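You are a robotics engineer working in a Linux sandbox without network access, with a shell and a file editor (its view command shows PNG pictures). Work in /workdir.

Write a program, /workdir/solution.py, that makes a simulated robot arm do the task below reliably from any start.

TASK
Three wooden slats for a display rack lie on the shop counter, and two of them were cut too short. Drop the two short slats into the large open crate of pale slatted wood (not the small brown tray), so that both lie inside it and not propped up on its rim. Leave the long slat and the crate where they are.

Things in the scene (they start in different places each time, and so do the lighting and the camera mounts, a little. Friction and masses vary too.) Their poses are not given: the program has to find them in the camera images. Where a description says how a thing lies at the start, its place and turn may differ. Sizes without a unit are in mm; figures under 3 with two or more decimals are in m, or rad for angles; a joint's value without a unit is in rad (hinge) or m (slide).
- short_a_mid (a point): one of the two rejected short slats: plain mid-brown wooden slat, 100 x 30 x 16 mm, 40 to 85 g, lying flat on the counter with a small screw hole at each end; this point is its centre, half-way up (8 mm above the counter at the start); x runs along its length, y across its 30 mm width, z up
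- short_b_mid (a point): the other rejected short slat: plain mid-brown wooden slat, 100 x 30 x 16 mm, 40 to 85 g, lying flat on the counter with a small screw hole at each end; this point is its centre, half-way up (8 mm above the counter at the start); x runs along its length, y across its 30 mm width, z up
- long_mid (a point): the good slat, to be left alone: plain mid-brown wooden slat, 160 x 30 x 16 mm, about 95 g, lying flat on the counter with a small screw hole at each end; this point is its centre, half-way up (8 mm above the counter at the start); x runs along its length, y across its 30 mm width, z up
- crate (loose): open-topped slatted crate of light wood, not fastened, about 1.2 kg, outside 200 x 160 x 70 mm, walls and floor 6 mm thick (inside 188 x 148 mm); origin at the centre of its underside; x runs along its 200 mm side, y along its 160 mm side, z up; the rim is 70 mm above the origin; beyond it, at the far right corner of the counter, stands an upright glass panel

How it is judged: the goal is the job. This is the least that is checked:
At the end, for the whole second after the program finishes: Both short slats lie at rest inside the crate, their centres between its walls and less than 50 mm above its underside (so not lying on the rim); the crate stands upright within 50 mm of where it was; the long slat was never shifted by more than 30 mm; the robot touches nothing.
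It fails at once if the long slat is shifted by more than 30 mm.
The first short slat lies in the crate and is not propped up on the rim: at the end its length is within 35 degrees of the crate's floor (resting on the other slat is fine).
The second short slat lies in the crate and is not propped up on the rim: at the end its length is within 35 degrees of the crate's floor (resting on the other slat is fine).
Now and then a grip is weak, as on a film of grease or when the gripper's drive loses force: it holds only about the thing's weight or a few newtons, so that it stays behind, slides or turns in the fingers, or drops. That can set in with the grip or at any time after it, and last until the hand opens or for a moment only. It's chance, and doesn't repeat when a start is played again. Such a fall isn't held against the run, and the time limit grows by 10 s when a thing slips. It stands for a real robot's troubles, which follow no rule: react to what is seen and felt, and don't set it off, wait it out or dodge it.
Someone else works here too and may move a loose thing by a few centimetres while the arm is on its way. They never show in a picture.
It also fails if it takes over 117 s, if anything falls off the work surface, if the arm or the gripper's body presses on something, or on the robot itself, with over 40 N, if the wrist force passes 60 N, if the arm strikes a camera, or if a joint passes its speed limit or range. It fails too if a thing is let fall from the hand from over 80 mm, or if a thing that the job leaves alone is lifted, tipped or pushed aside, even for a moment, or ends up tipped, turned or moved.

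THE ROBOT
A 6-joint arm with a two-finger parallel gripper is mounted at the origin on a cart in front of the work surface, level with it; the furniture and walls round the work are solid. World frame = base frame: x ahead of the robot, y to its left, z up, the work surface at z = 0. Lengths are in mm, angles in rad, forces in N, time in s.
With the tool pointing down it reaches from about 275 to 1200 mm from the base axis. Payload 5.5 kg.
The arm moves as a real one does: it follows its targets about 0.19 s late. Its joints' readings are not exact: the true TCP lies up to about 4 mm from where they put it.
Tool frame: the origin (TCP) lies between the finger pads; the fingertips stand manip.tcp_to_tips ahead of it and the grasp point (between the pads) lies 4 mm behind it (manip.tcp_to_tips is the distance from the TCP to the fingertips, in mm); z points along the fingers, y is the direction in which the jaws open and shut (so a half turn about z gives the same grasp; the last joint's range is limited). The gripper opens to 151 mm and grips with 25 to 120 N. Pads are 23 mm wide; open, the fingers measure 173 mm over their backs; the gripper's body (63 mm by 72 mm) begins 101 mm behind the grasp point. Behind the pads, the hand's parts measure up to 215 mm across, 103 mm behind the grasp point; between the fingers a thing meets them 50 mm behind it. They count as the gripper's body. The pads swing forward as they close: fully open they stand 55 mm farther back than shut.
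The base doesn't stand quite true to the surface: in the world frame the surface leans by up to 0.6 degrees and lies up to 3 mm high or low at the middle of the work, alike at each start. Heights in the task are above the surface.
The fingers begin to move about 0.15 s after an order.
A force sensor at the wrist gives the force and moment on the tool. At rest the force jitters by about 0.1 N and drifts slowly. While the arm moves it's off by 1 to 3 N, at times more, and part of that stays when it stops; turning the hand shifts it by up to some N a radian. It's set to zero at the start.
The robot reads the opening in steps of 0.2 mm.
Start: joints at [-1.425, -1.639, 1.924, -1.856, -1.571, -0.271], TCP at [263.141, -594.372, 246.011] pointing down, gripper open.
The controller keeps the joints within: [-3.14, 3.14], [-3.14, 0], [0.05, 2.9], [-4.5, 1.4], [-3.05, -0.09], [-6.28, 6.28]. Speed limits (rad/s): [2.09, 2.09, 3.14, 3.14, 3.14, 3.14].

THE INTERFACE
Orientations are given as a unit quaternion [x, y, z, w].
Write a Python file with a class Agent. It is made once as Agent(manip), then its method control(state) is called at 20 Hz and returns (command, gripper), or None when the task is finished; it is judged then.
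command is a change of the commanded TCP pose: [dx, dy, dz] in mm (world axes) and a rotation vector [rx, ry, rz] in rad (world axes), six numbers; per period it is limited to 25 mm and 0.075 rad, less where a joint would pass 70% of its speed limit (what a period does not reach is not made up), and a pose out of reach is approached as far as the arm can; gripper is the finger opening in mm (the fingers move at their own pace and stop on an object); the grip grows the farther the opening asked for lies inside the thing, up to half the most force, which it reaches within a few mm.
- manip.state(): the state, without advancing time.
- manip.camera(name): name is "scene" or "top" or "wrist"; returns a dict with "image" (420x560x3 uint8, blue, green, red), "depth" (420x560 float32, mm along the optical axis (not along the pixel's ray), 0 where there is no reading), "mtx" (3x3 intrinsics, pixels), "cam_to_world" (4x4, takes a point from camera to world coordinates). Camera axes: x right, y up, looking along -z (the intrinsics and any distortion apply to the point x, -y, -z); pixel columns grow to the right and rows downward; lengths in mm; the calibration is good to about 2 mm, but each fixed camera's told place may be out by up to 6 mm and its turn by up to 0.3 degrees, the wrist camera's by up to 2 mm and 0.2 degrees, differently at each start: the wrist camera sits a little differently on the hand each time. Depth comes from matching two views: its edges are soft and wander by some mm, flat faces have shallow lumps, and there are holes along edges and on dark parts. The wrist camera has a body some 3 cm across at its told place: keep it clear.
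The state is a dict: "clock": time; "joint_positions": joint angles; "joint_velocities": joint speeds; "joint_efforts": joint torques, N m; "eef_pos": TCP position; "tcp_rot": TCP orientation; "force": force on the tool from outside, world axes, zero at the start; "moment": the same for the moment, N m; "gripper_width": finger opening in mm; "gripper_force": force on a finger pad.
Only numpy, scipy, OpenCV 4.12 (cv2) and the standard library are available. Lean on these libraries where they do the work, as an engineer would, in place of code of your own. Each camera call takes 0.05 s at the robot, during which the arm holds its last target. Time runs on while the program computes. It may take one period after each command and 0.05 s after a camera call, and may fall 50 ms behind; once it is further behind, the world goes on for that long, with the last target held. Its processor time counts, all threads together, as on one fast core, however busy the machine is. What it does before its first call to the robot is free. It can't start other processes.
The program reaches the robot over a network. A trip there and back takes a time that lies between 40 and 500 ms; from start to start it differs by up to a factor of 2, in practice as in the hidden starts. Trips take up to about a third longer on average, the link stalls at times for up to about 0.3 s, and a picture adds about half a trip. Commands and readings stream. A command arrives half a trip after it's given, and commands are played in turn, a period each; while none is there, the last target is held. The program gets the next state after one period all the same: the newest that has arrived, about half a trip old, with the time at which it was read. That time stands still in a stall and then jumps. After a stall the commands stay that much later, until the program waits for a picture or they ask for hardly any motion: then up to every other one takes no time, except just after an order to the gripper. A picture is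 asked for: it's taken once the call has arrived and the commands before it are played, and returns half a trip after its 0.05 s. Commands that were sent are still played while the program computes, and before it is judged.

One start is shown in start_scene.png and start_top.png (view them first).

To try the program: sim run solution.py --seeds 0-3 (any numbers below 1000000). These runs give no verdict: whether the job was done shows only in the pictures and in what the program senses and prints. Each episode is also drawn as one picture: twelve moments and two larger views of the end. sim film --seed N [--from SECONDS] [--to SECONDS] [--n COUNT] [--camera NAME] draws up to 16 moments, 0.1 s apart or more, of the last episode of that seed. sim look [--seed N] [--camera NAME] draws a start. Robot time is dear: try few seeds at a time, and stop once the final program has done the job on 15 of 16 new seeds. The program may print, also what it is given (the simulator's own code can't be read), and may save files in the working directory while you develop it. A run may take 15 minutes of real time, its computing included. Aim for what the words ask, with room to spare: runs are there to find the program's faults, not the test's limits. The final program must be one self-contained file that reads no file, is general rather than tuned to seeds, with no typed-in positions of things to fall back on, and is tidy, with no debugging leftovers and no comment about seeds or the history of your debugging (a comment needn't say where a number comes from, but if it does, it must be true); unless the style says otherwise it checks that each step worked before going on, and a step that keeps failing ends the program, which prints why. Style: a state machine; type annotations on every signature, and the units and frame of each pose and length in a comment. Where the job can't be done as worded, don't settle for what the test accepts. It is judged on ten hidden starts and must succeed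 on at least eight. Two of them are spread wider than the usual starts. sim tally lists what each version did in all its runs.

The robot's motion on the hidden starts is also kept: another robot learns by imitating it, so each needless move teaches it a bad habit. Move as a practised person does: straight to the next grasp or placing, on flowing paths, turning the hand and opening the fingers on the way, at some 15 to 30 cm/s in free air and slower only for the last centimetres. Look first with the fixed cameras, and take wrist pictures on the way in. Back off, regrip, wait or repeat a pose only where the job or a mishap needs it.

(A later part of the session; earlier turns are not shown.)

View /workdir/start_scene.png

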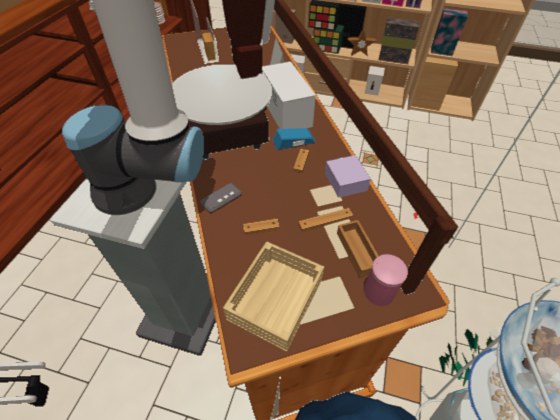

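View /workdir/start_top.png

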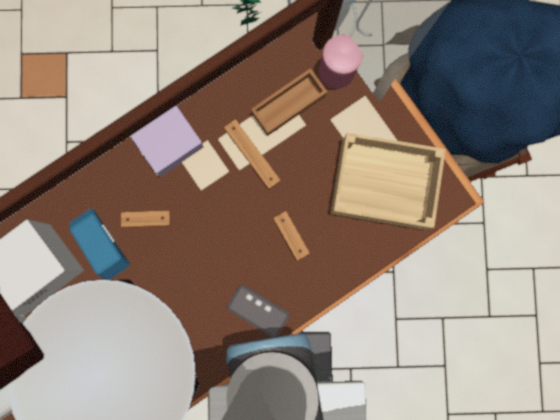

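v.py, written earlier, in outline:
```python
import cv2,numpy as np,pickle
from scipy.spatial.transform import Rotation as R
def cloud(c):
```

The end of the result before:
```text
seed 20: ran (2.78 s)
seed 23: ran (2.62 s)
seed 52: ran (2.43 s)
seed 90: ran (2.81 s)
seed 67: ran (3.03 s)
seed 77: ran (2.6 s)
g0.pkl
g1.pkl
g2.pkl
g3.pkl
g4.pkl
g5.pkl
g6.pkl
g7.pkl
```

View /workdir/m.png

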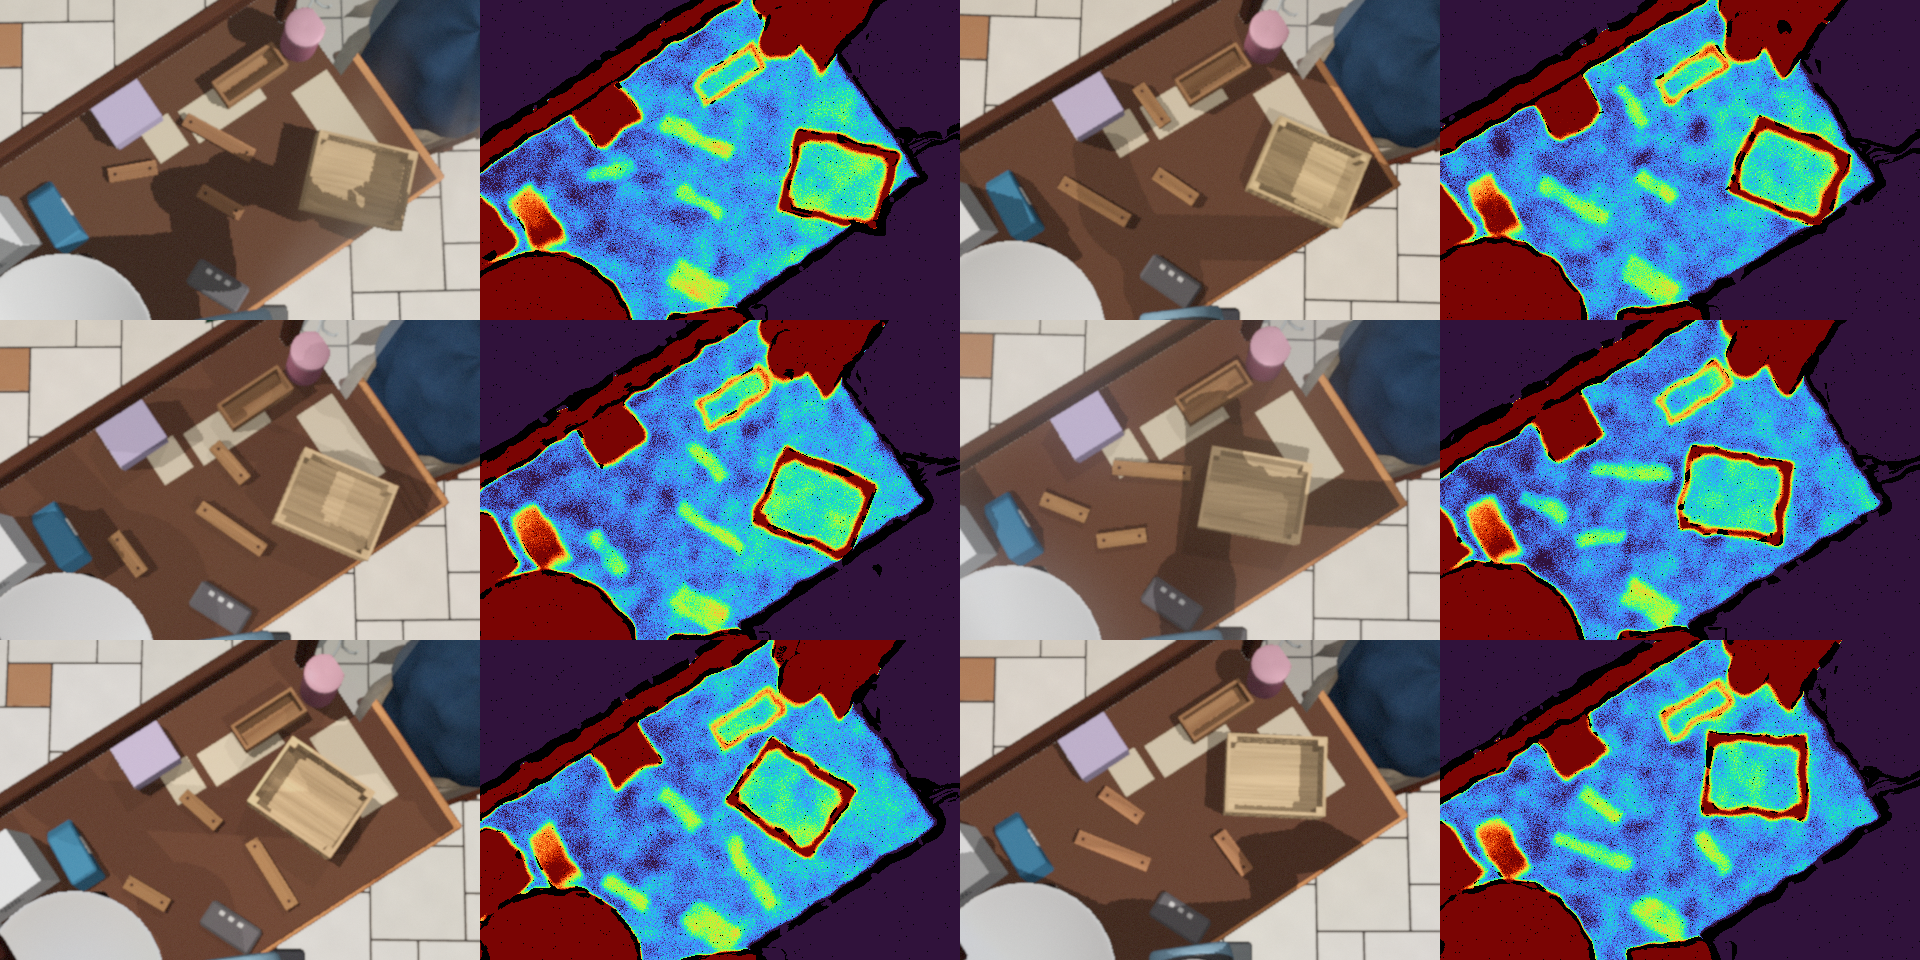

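```bash
cd /workdir; cat > probe.py <<'E'
import numpy as np, pickle
from scipy.spatial.transform import Rotation as R
def down(yaw): return R.from_euler('z',yaw)*R.from_euler('x',np.pi)
class Agent:
    def __init__(s, m):
        s.m=m; s.g=s.run(); s.log=[]; s.pics=[]; s.w=60
    def move(s,p,r,T):
        n=int(T*20); dp=np.array(p)-s.p; dr=(r*s.r.inv()).as_rotvec()
        t=np.linspace(0,1,n+1); u=np.diff(t*t*(3-2*t))
        for k in u: yield np.r_[dp*k,dr*k]
        s.p=np.array(p,float); s.r=r
    def wait(s,n):
        for _ in range(n): yield np.zeros(6)
    def pic(s,n):
        c=s.m.camera(n); s.pics.append((n,c,s.m.state(),s.p.copy()))
    def run(s):
        s.p=s.st['eef_pos'].copy(); s.r=R.from_quat(s.st['tcp_rot'])
        yield from s.move([470,60,150],down(np.radians(-120)),3.2)
        yield from s.move([470,60,80],s.r,.6)
        s.pic('wrist'); s.pic('wrist'); s.pic('scene')
        s.w=30
        yield from s.move([510,-230,140],down(np.radians(-105)),1.6)
        s.pic('wrist'); s.pic('wrist'); s.pic('scene')
        s.w=44
        yield from s.move([500,-100,160],down(np.radians(-75)),1.2)
        yield from s.wait(6)
        s.pic('wrist'); s.pic('scene')
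        pickle.dump((s.log,s.pics),open('data/probe.pkl','wb'))
    def control(s, st):
        s.st=st
        c=next(s.g,None)
        if c is None: return None
        s.log.append((st,c,s.w))
        return c,s.w
E
sim run probe.py --seeds 20; cat > v3.py <<'E'
from v import *
log,pics=pickle.load(open('data/probe.pkl','rb'))
p=log[0][0]['eef_pos'].copy()
for i,(st,c,w) in enumerate(log):
  p=p+c[:3]
  if i%3==0: print(i,round(st['clock'],2),p.round(0),st['eef_pos'].round(1),w,st['gripper_width'],st['force'].round(1),st['gripper_force'])
rows=[]
for n,c,st,p in pics:
  print(n,st['clock'],p,st['eef_pos'].round(1),c['cam_to_world'][:3,3].round(1),st['gripper_width'])
  z=cloud(c)[...,2]
  h=cv2.applyColorMap(np.clip((z+10)*(2.5 if n=='wrist' else .6),0,255).astype('uint8'),cv2.COLORMAP_TURBO);h[c['depth']==0]=0
  rows.append(np.hstack([c['image'],h]))
cv2.imwrite('m.png',np.vstack([np.hstack(rows[i:i+2]) for i in (0,2,4,6)]))
rows=[]
for im in [pickle.load(open(f'data/g{k}.pkl','rb'))['top']['image'] for k in (2,3,5)]+[pics[0][1]['image']]:
  f=np.log(cv2.GaussianBlur(im.astype('f4'),(0,0),.8)+2)
  cm=lambda a:cv2.applyColorMap(np.clip(a,0,255).astype('uint8'),cv2.COLORMAP_TURBO)
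  rows.append(np.hstack([cm((f[...,2]-f[...,1])*400),cm((f[...,1]-f[...,0])*400),cm((2*f[...,1]-f[...,0]-f[...,2])*400+128)]))
cv2.imwrite('m2.png',np.vstack(rows))
E
python3 v3.py
```

View /workdir/m.png

View /workdir/m2.png

```text
seed 20: stopped at 1.77 s: the arm or the gripper's body pressed on something with over 40 N (arm upper on scale_1_c10) (1.77 s)
  peaks (forces smoothed over 0.04 s; joint_speed as a share of its limit): {'wrist_N': 3.58, 'joint_speed': 0.28}
seed 20 drawn, picture: /workdir/pics/film_9_20.png
1 run
Traceback (most recent call last):
  File "/workdir/v3.py", line 2, in <module>
    log,pics=pickle.load(open('data/probe.pkl','rb'))
                         ~~~~^^^^^^^^^^^^^^^^^^^^^^^
FileNotFoundError: [Errno 2] No such file or directory: 'data/probe.pkl'
```

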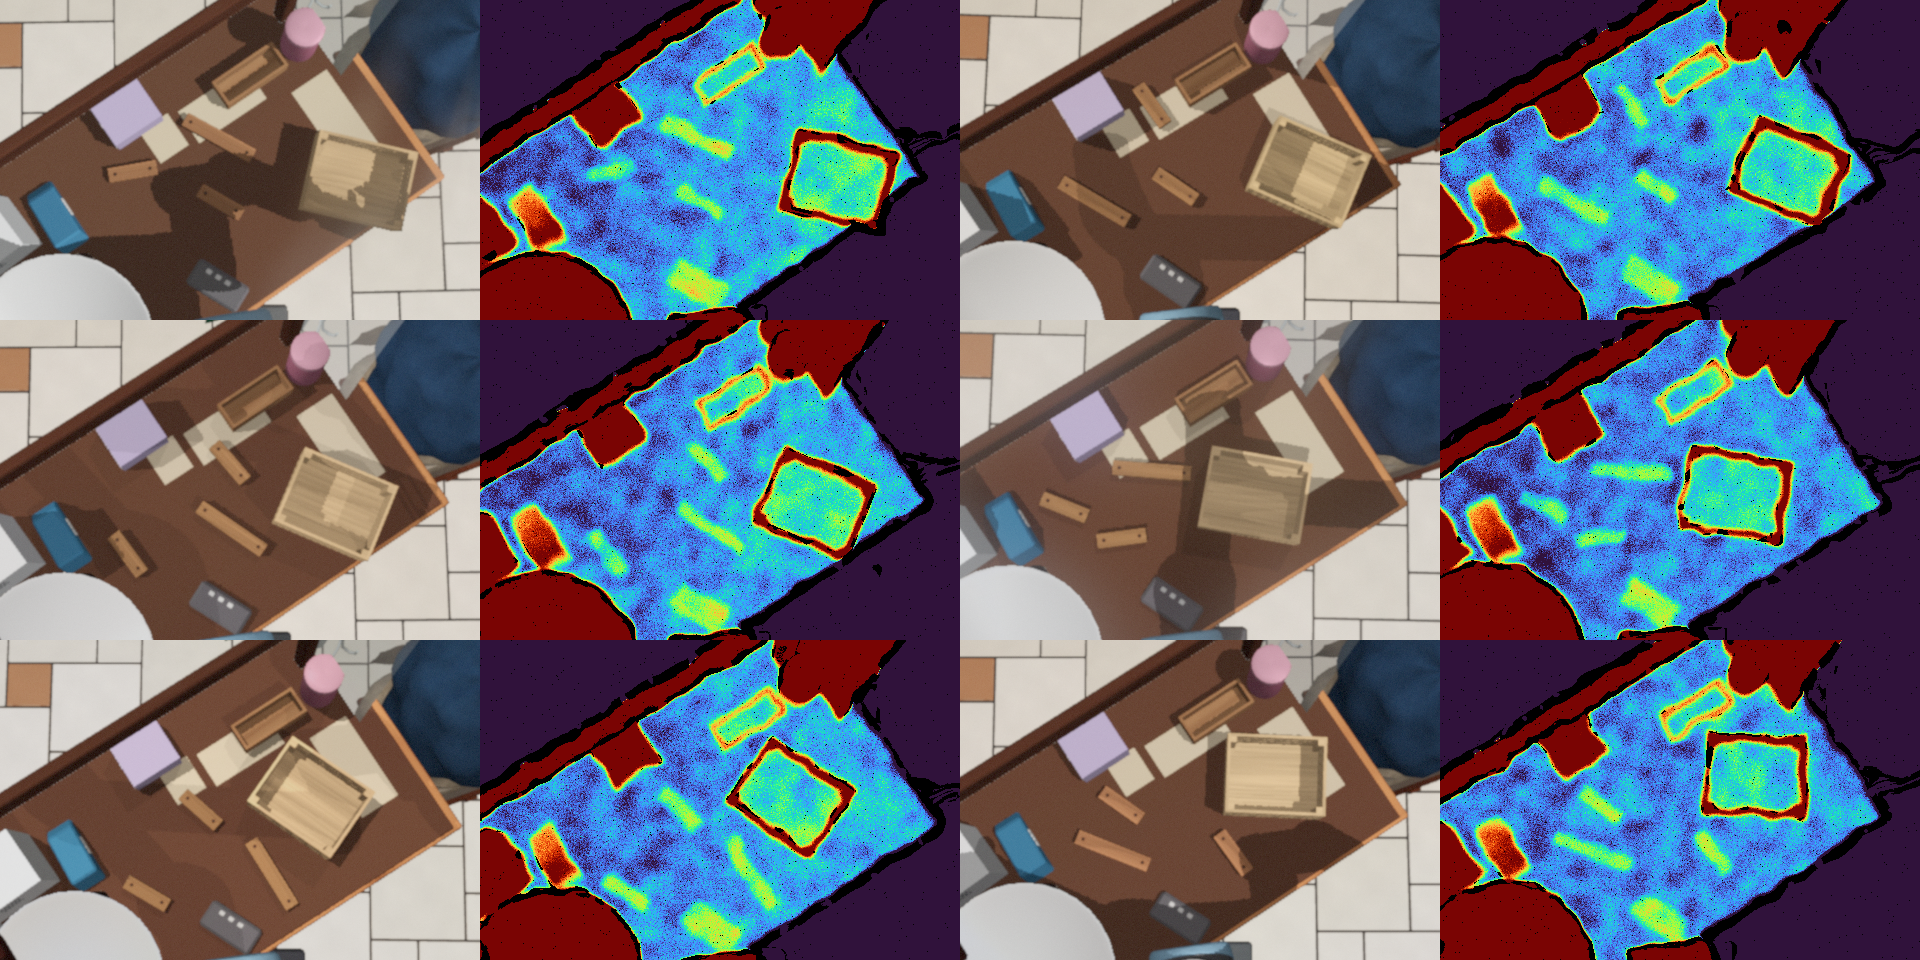

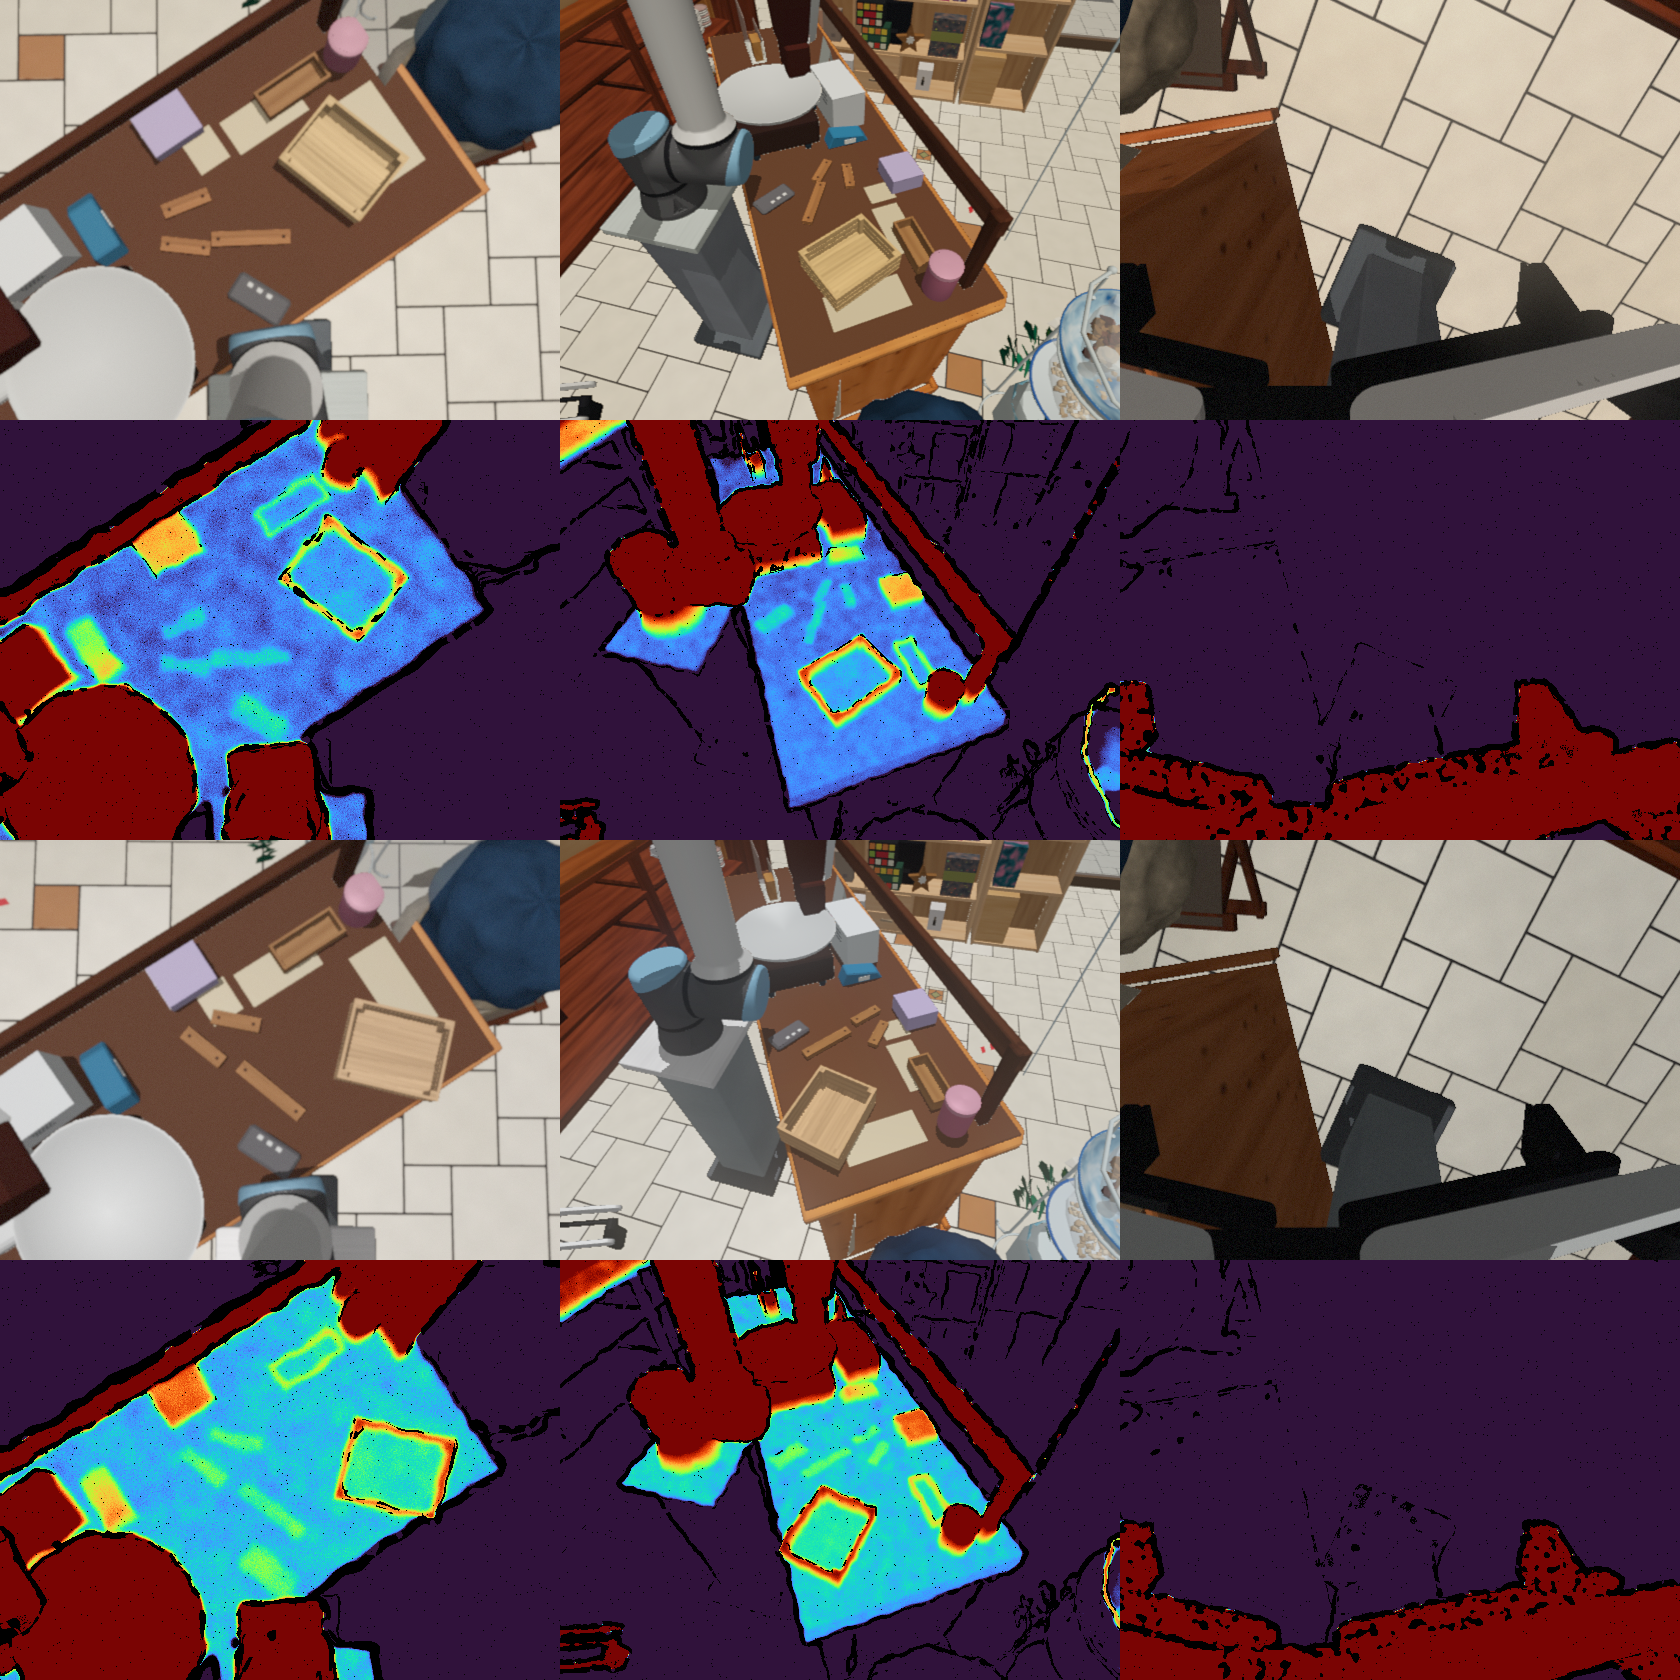

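View /workdir/pics/film_9_20.png

```bash
cd /workdir; sim film --seed 20 --from 1.3 --to 1.8 --n 4 --camera top; sim film --seed 20 --from 1.3 --to 1.8 --n 4 --camera scene
```

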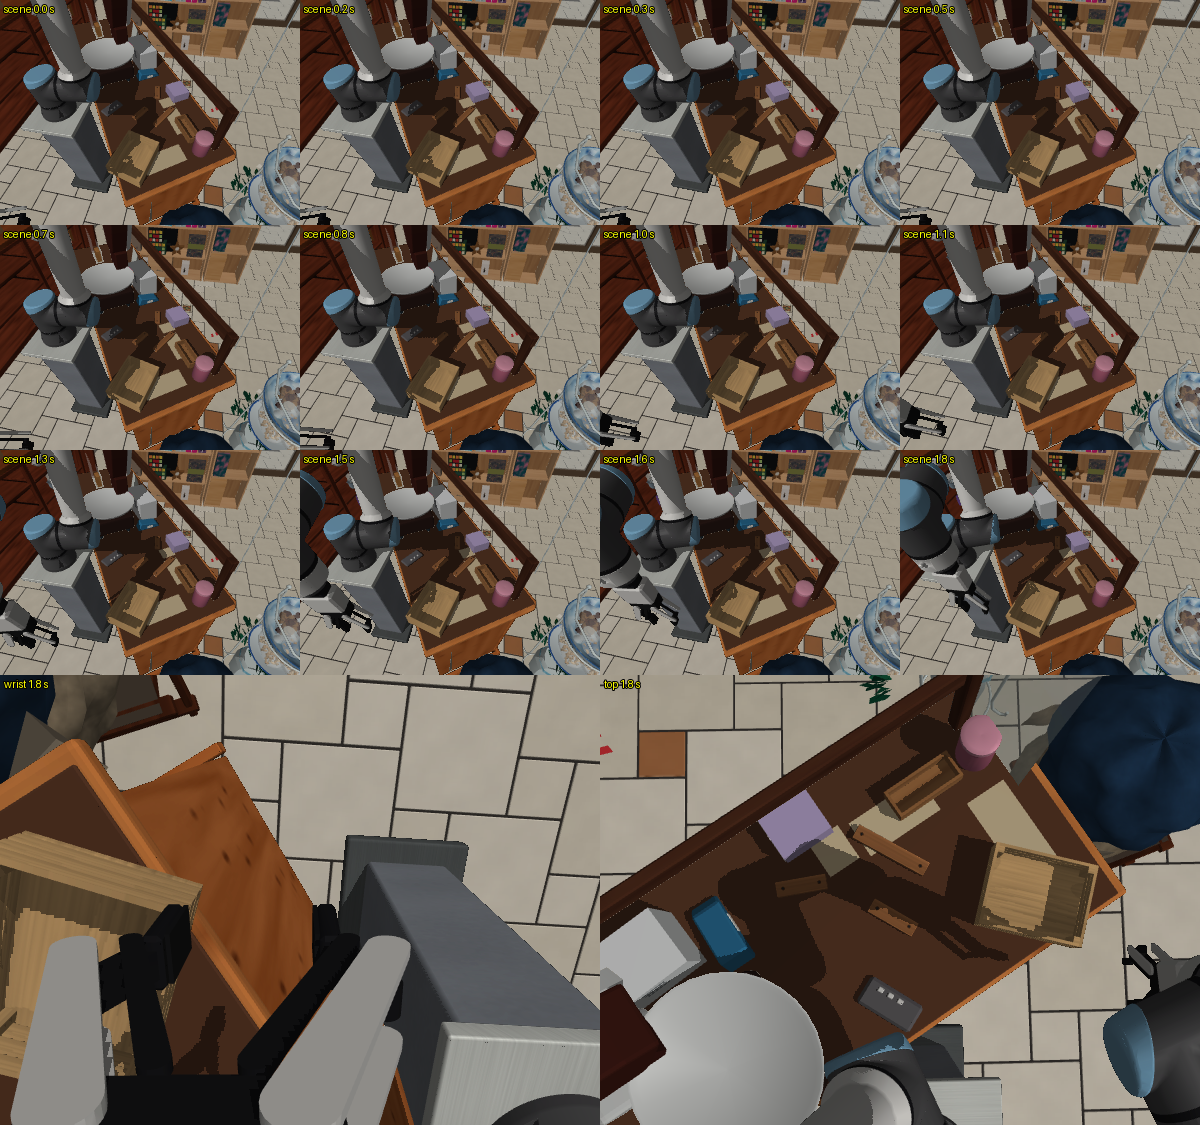

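```text
picture: /workdir/pics/part_0_20.png
picture: /workdir/pics/part_1_20.png
```

View /workdir/pics/part_0_20.png

View /workdir/pics/part_1_20.png

```bash
cd /workdir; cat > v4.py <<'E'
from v import *
import matplotlib
E
python3 v4.py; cat > v4.py <<'E'
from v import *
for k in range(8):
  d=pickle.load(open(f'data/g{k}.pkl','rb'))
  c=d['top'];P=cloud(c);im=c['image'].astype(int)
  m=(im.max(2)-im.min(2)<25)&(im.min(2)>130)&(P[...,2]>140)&(P[...,2]<200)&(P[...,1]>150)&(P[...,0]<400)
  Q=P[m];r=np.hypot(Q[:,0],Q[:,1]);z0=np.median(P[150:270,150:330,2])
  H=cv2.convexHull(Q[:,:2].astype('f4'))[:,0];H=H[(H[:,0]>120)&(H[:,1]<330)]
  A=np.c_[2*H,np.ones(len(H))];s=np.linalg.lstsq(A,(H**2).sum(1),rcond=None)[0];rad=np.sqrt(s[2]+s[0]**2+s[1]**2)
  print(k,'z',np.median(Q[:,2])-z0,'rmin',np.sort(r)[5],Q[r.argmin()],'circle',s[:2],rad,np.hypot(*s[:2])-rad)
  q=d['state']['joint_positions'][0];a=np.array([np.cos(q),np.sin(q)]);l=np.array([-a[1],a[0]])
  m=(P[...,2]>90)&(P[...,2]<290)&(np.abs(P[...,:2]@a)<110)&(P[...,:2]@l<320)&(P[...,:2]@l>0)&(c['depth']>0);Q=P[m]
  print('  housing lat',np.percentile(Q[:,:2]@l,99.5),'rad',np.percentile(np.hypot(Q[:,0],Q[:,1]),99.5),np.percentile(Q[:,:2]@a,[.5,99.5]))
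d=pickle.load(open(f'data/g2.pkl','rb'))
cv2.imwrite('m.png',np.hstack([cv2.resize(d['top']['image'][240:420,0:400],None,fx=2.5,fy=2.5),cv2.resize(d['scene']['image'][0:225,40:340],None,fx=2,fy=2)]))
E
python3 v4.py
```

View /workdir/m.png

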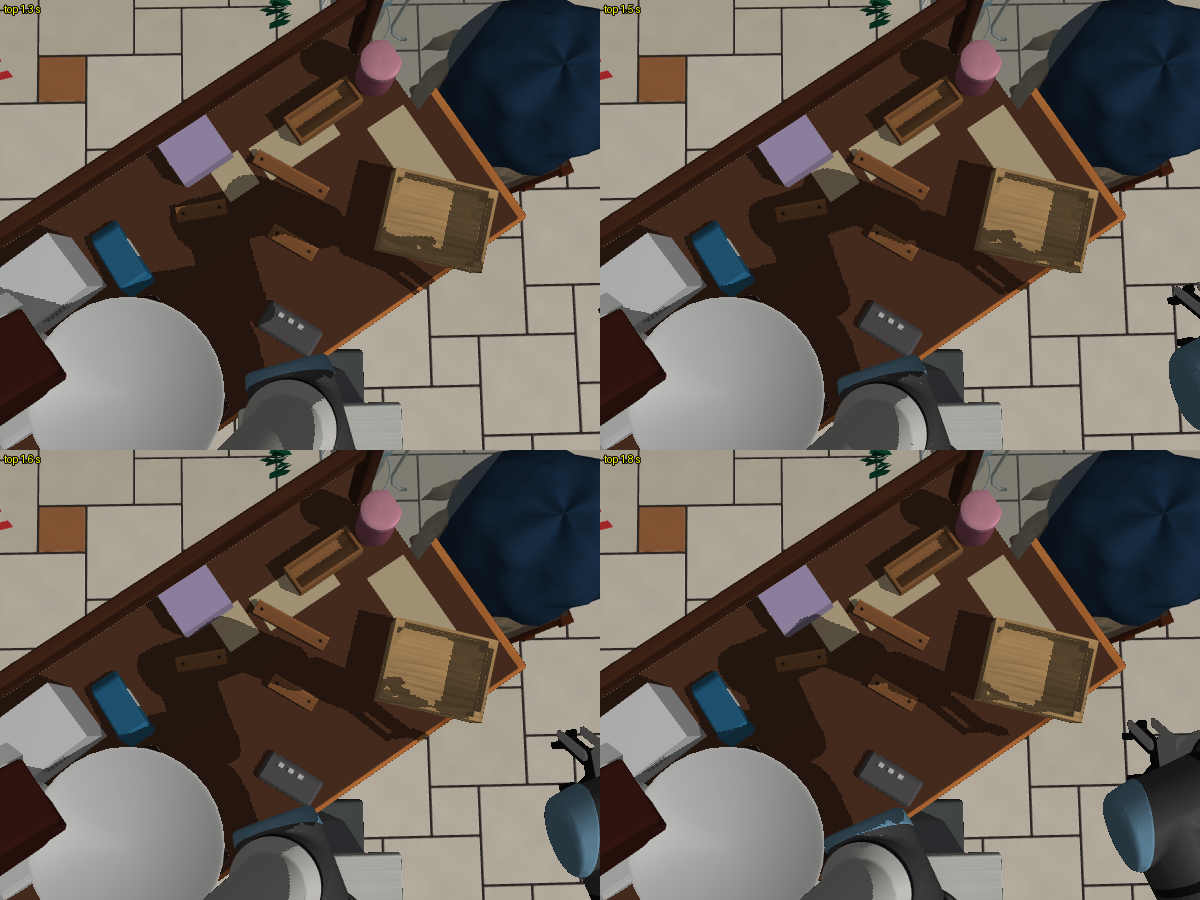

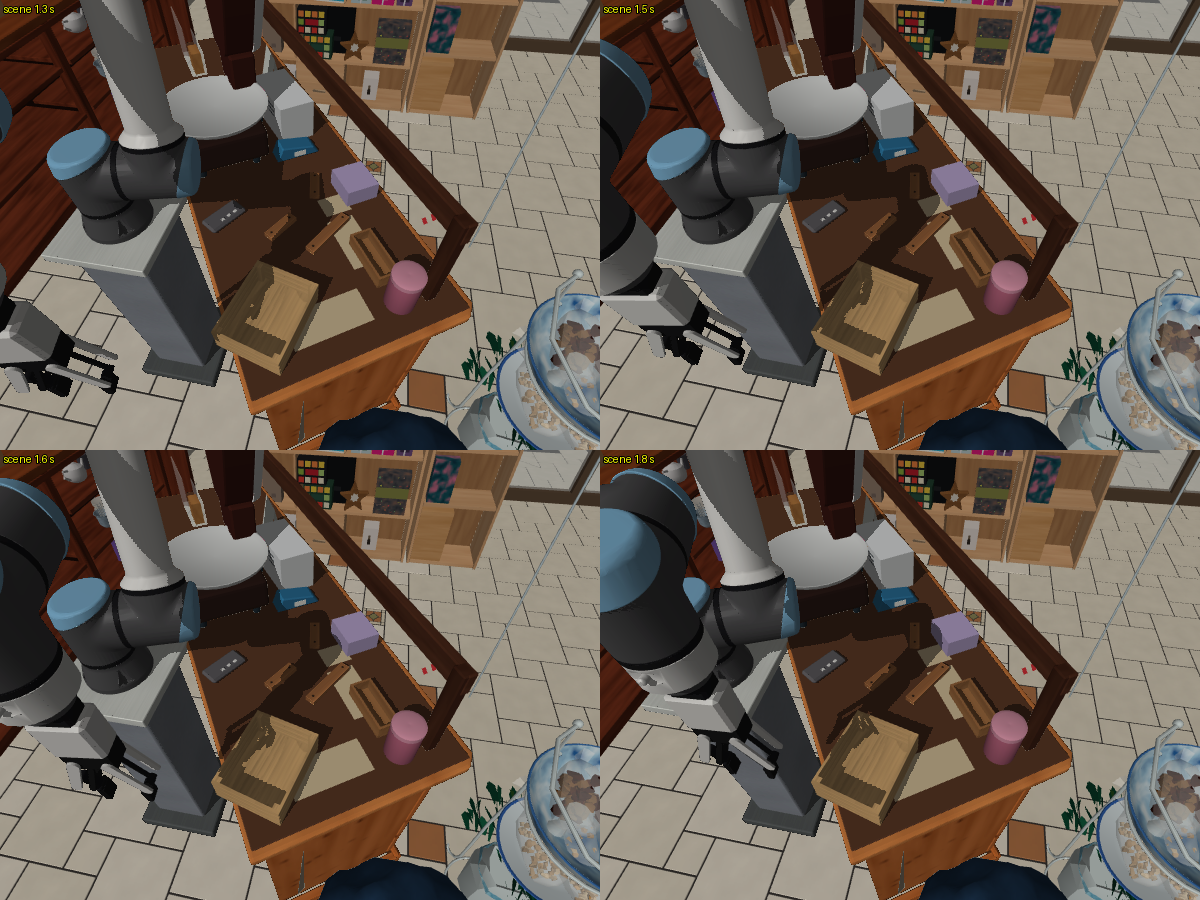

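```text
0 z 178.91131447672637 rmin 241.41900584371214 [144.91340953 190.3843062  141.06803902] circle [196.19583516 353.07673979] 171.49269784477582 232.43302542129737
  housing lat 263.5923510833335 rad 268.77561377187783 [-90.23032293  68.65595796]
1 z 177.78151672168735 rmin 239.8624445549229 [147.69321672 186.00798192 151.31310968] circle [208.66477776 344.58039113] 167.7689098648055 235.06683263286249
  housing lat 267.5865932213806 rad 273.78054966482995 [-80.881808    72.20802238]
2 z 177.61209541120024 rmin 231.21270950854404 [107.02112625 201.67052488 141.49397911] circle [202.11228928 335.98606221] 165.72350487736531 226.36833573962065
  housing lat 265.0420724581347 rad 267.5117278026453 [-75.13838116  86.45820269]
3 z 177.81777833535045 rmin 232.0046051578433 [133.11288097 187.92988351 147.04152869] circle [205.80549889 340.46209405] 168.19693358677367 229.63511748000198
  housing lat 263.77464951392733 rad 268.4840460274447 [-74.37102891  79.75832923]
4 z 177.5374235033412 rmin 230.62794384969675 [113.87546407 198.47955285 140.39163781] circle [208.03951966 328.54311222] 161.11003163085013 227.76143598942042
  housing lat 263.92515390550244 rad 268.781842860581 [-72.413648    75.85957107]
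5 z 175.1901087034471 rmin 234.67634122775073 [110.22756885 205.05595664 158.98644638] circle [205.24115555 342.48956169] 172.61765302850247 226.66048536341074
  housing lat 272.62121200789403 rad 277.11616619780733 [-87.62943987  82.56282662]
6 z 175.74663683353526 rmin 239.66317247065047 [116.19134281 208.64581247 177.86977652] circle [209.10210037 345.81849587] 171.47622528833693 232.645192684478
  housing lat 270.6486084708115 rad 272.6715946965922 [-85.02898014  72.36201788]
7 z 177.3864763434749 rmin 241.24957282417142 [139.1561167  195.28185642 155.5002607 ] circle [202.65826739 354.80778357] 174.26824190285598 234.33784789755978
  housing lat 269.4307697715433 rad 274.3241769397481 [-99.69825604  68.81522538]
Traceback (most recent call last):
  File "/workdir/v4.py", line 2, in <module>
    import matplotlib
ModuleNotFoundError: No module named 'matplotlib'
```

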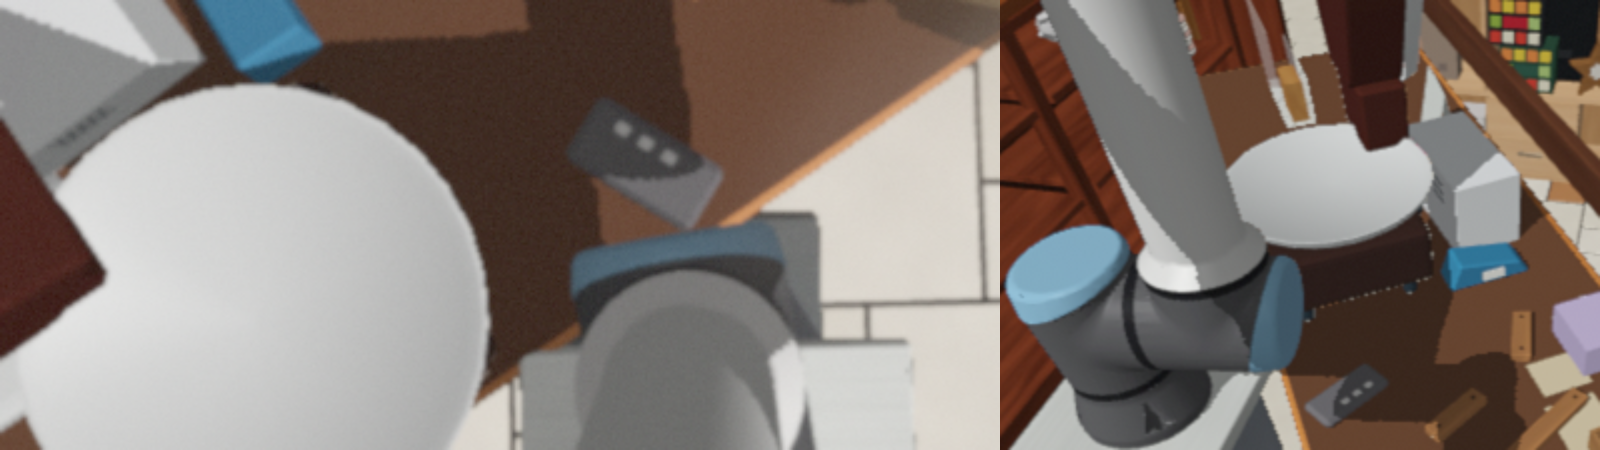

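```bash
cd /workdir; cat > probe2.py <<'E'
import numpy as np, pickle
from scipy.spatial.transform import Rotation as R
class Agent:
    def __init__(s, m):
        s.m=m; s.g=s.run(); s.n=0
    def turn(s,a):
        Z=R.from_euler('z',a); q=Z.apply(s.p); d=q-s.p; s.p=q
        return np.r_[d,0,0,a]
    def run(s):
        s.p=s.st['eef_pos'].copy()
        for i in range(10): yield s.turn(.012*np.sin((i+.5)/10*np.pi/2))
        for i in range(6): yield s.turn(.012-i*.0015)
        for i in range(250):
            yield s.turn(.003 if s.st['joint_positions'][0]<-.95 else .008)
            st=s.st
            if i%3==0: print(round(st['clock'],2),st['joint_positions'][:3].round(3),st['joint_efforts'][:3].round(1))
            if i>12 and abs(st['joint_efforts'][0]-e0)>5: print('contact');break
            if i<=12: e0=st['joint_efforts'][0]
            if st['joint_positions'][0]>-.45: print('passed');break
        for i in range(5): yield s.turn(-.006)
    def control(s, st):
        s.st=st
        c=next(s.g,None)
        if c is None: return None
        return c,150
E
sim run probe2.py --seeds 1
```

```text
seed 1: stopped at 3.62 s: the arm or the gripper's body pressed on something with over 40 N (arm upper on scale_1_c10) (3.62 s)
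  peaks (forces smoothed over 0.04 s; joint_speed as a share of its limit): {'wrist_N': 0.67, 'joint_speed': 0.1}
  printed:
    0.68 [-1.389 -1.639  1.924] [  3.9 -42.2 -46.9]
    0.83 [-1.359 -1.639  1.924] [  0.8 -41.7 -47. ]
    0.97 [-1.332 -1.639  1.924] [ -2.8 -41.1 -47.1]
    1.13 [-1.307 -1.639  1.924] [ -2.9 -41.  -47.2]
    1.29 [-1.294 -1.639  1.924] [ -0.5 -41.4 -47.1]
    1.43 [-1.285 -1.639  1.924] [  0.2 -41.5 -47.1]
    1.6 [-1.274 -1.639  1.924] [  0.3 -41.5 -47.1]
    1.73 [-1.266 -1.639  1.924] [  0.4 -41.5 -47.1]
    1.9 [-1.256 -1.639  1.924] [  0.4 -41.5 -47.1]
    2.02 [-1.249 -1.639  1.924] [  0.4 -41.5 -47.1]
    2.19 [-1.239 -1.639  1.924] [  0.4 -41.5 -47.1]
    2.33 [-1.23  -1.639  1.924] [  0.4 -41.5 -47.1]
    2.5 [-1.22  -1.639  1.924] [  0.4 -41.5 -47.1]
    2.64 [-1.212 -1.639  1.924] [  0.4 -41.5 -47.1]
    2.77 [-1.204 -1.639  1.924] [  0.4 -41.5 -47.1]
    2.94 [-1.194 -1.639  1.924] [  0.4 -41.5 -47.1]
    3.08 [-1.185 -1.639  1.924] [  0.4 -41.5 -47.1]
    3.23 [-1.176 -1.639  1.924] [  0.4 -41.4 -47.1]
    3.39 [-1.167 -1.639  1.924] [  0.4 -41.5 -47.1]
seed 1 drawn, picture: /workdir/pics/film_10_1.png
1 run
```

```bash
cd /workdir; cat > v5.py <<'E'
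from v import *
from scipy.optimize import least_squares
def ray(c,uv,z):
    K=c['mtx'];T=c['cam_to_world'];d=np.c_[(uv[:,0]-K[0,2])/K[0,0],-(uv[:,1]-K[1,2])/K[1,1],-np.ones(len(uv))]@T[:3,:3].T
    return T[:3,3]+d*((z-T[2,3])/d[:,2])[:,None]
secs=[]
for k in range(8):
  d=pickle.load(open(f'data/g{k}.pkl','rb'))
  c=d['top'];P=cloud(c);im=c['image'].astype(int)
  m=((im.max(2)-im.min(2)<30)&(im.min(2)>115)&(P[...,2]>60)).astype('uint8')
  m=cv2.morphologyEx(m,cv2.MORPH_OPEN,np.ones((7,7)))
  n,lab=cv2.connectedComponents(m);m=(lab==lab[350,130]).astype('uint8')
  C=max(cv2.findContours(m,0,1)[0],key=len)[:,0].astype(float);C=C[(C[:,0]>110)&(C[:,1]<385)]
  z0=np.median(P[150:270,150:330,2]);Q=ray(c,C,178)[:,:2]
  s=least_squares(lambda s:np.hypot(*(Q-s[:2]).T)-s[2],[200,340,160],loss='cauchy').x
  q=d['state']['joint_positions'][0];a=np.array([np.cos(q),np.sin(q)]);l=np.array([-a[1],a[0]])
  print(k,'pan',s.round(1),'nearest',round(np.hypot(*s[:2])-s[2],1))
  for n in ('top','scene'):
    c=d[n];P=cloud(c)[c['depth']>0];col=c['image'][c['depth']>0]
    L=P[:,:2]@l;A=P[:,:2]@a;m=(abs(A)<20)&(L>0)&(L<330)&(P[:,2]>60)&(P[:,2]<400)
    secs.append((L[m],P[m,2],col[m]))
    e=np.array([np.cos(1.03),np.sin(1.03)]);L=P[:,:2]@e;m=(abs(P[:,:2]@[-e[1],e[0]])<15)&(L>150)&(L<500)&(P[:,2]>-10)&(P[:,2]<400)
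    secs.append((L[m],P[m,2],np.tile([0,0,255],(m.sum(),1))))
im=np.full((840,1040,3),255,'uint8')
for x in range(0,501,50): cv2.line(im,(x*2,0),(x*2,820),(200,200,200));cv2.putText(im,str(x),(x*2,835),0,.4,0)
for z in range(0,401,50): cv2.line(im,(0,810-z*2),(1040,810-z*2),(200,200,200));cv2.putText(im,str(z),(0,810-z*2),0,.4,0)
for L,Z,col in secs: im[(810-2*Z).astype(int),(2*L).astype(int)]=col*[1,1,1]
cv2.imwrite('m.png',im)
E
python3 v5.py
```

View /workdir/m.png

View /workdir/pics/film_10_1.png

```text
0 pan [203.2 343.2 166.3] nearest 232.6
1 pan [212.4 337.7 166. ] nearest 233.0
2 pan [204.3 331.1 166.7] nearest 222.3
3 pan [209.1 334.4 166.2] nearest 228.2
4 pan [209.1 330.4 165.3] nearest 225.7
5 pan [211.7 331.9 166.3] nearest 227.3
6 pan [212.7 336.3 165.3] nearest 232.6
7 pan [209.5 342.2 166.7] nearest 234.5
```

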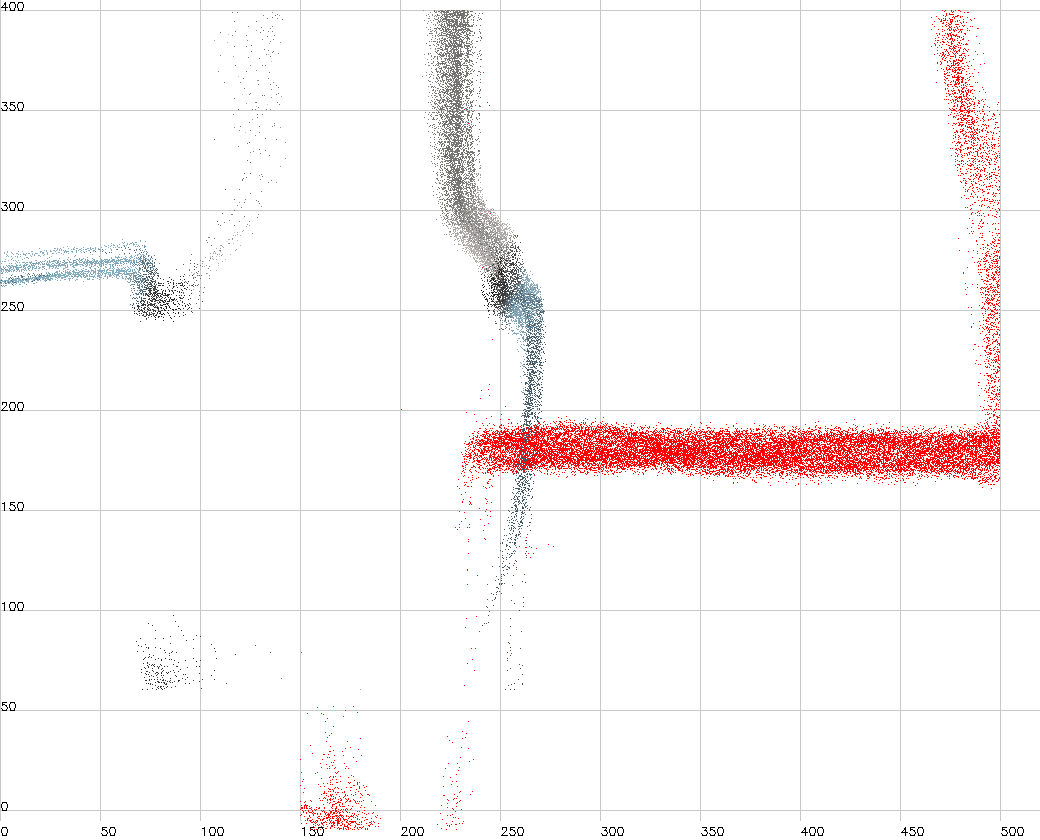

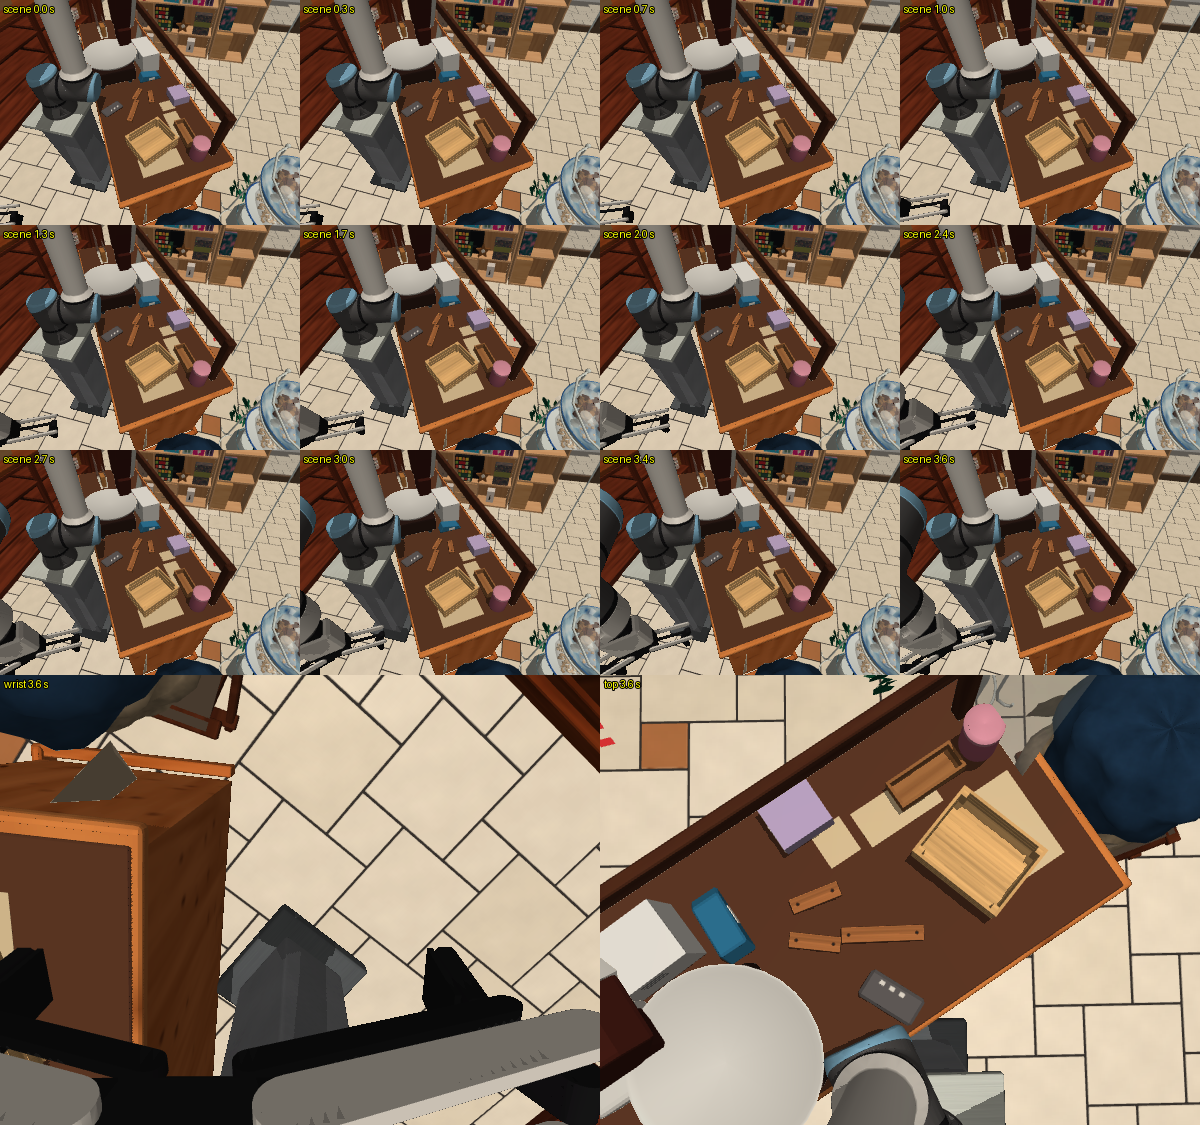

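```bash
cd /workdir; cat > probe3.py <<'E'
import numpy as np
from scipy.spatial.transform import Rotation as R
class Agent:
    def __init__(s, m):
        s.m=m; s.g=s.run()
    def turn(s,a):
        Z=R.from_euler('z',a); q=Z.apply(s.p); d=q-s.p; s.p=q
        return np.r_[d,0,0,a]
    def run(s):
        s.p=s.st['eef_pos'].copy(); q0=s.st['joint_positions'][0]
        t=np.linspace(0,1,61)
        for k in np.diff(t*t*(3-2*t)):
            p0=s.p.copy(); s.p=s.p+k*np.array([470*np.cos(q0),470*np.sin(q0),0]); c=s.turn(k*.235); q0+=k*.235
            c[:3]=s.p-p0
            yield c
        for i in range(20): yield s.turn(.0003)
        e0=s.st['joint_efforts'][0]
        for i in range(400):
            yield s.turn(.0003)
            st=s.st; e=st['joint_efforts'][0]-e0
            if i%20==0 or abs(e)>.5: print(round(st['clock'],2),st['joint_positions'][:3].round(4),round(e,2))
            if abs(e)>1.2: print('contact');break
        for i in range(14):
            yield s.turn(-.003); st=s.st
            print(round(st['clock'],2),st['joint_positions'][:3].round(4),round(st['joint_efforts'][0]-e0,2))
    def control(s, st):
        s.st=st
        c=next(s.g,None)
        if c is None: return None
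        return c,150
E
sim run probe3.py --seeds 3
```

```text
seed 3: ran (14.98 s)
  peaks (forces smoothed over 0.04 s; joint_speed as a share of its limit): {'wrist_N': 0.6, 'joint_speed': 0.18}
  printed:
    3.79 [-1.1881 -0.8484  0.8644] 0.13
    3.84 [-1.1878 -0.8484  0.8643] 0.91
    3.88 [-1.1877 -0.8483  0.8643] 0.62
    4.53 [-1.1836 -0.8483  0.8641] 0.6
    4.58 [-1.1833 -0.8483  0.8641] 0.61
    4.79 [-1.1819 -0.8483  0.8641] 0.34
    5.25 [-1.1794 -0.8483  0.8641] 0.75
    5.28 [-1.1792 -0.8483  0.8642] 0.77
    5.78 [-1.1761 -0.8483  0.8642] 0.37
    6.73 [-1.1704 -0.8483  0.8642] 0.38
    7.03 [-1.1687 -0.8483  0.8642] 0.87
    7.78 [-1.1641 -0.8483  0.8642] 0.87
    8.78 [-1.1582 -0.8483  0.8642] 0.39
    9.8 [-1.152  -0.8483  0.8642] 0.18
    9.9 [-1.1515 -0.8483  0.8642] 0.63
    9.95 [-1.1512 -0.8483  0.8642] 0.7
    10.34 [-1.1488 -0.8483  0.8642] 0.99
    10.4 [-1.1485 -0.8483  0.8642] 0.51
    10.8 [-1.1461 -0.8483  0.8642] 0.45
    10.9 [-1.1455 -0.8483  0.8642] 0.75
    10.95 [-1.1452 -0.8483  0.8642] 0.56
    11.47 [-1.1419 -0.8483  0.8642] 0.59
    11.52 [-1.1416 -0.8483  0.8642] 0.62
    11.8 [-1.1399 -0.8483  0.8642] 0.38
    12.08 [-1.1384 -0.8483  0.8642] 0.91
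    12.1 [-1.1383 -0.8483  0.8642] 0.74
    12.22 [-1.1374 -0.8483  0.8642] 0.58
    12.28 [-1.1371 -0.8483  0.8642] 0.76
    12.4 [-1.1363 -0.8483  0.8642] 1.4
    contact
    12.45 [-1.1361 -0.8483  0.8642] 1.67
    12.49 [-1.1358 -0.8483  0.8642] 1.93
    12.54 [-1.1355 -0.8483  0.8642] 2.29
    12.59 [-1.1353 -0.8483  0.8642] 2.67
    12.65 [-1.1349 -0.8483  0.8642] 3.14
    12.7 [-1.1347 -0.8483  0.8642] 3.59
    12.75 [-1.1344 -0.8483  0.8642] 4.02
    12.8 [-1.1341 -0.8483  0.8642] 4.52
    12.85 [-1.1339 -0.8483  0.8642] 5.09
    12.9 [-1.1336 -0.8483  0.8642] 5.61
    12.95 [-1.1334 -0.8483  0.8642] 5.8
    12.99 [-1.1332 -0.8483  0.8642] 6.23
    13.05 [-1.1331 -0.8483  0.8642] 3.18
    13.1 [-1.1335 -0.8483  0.8642] -1.96
seed 3 drawn, picture: /workdir/pics/film_11_3.png
1 run
```

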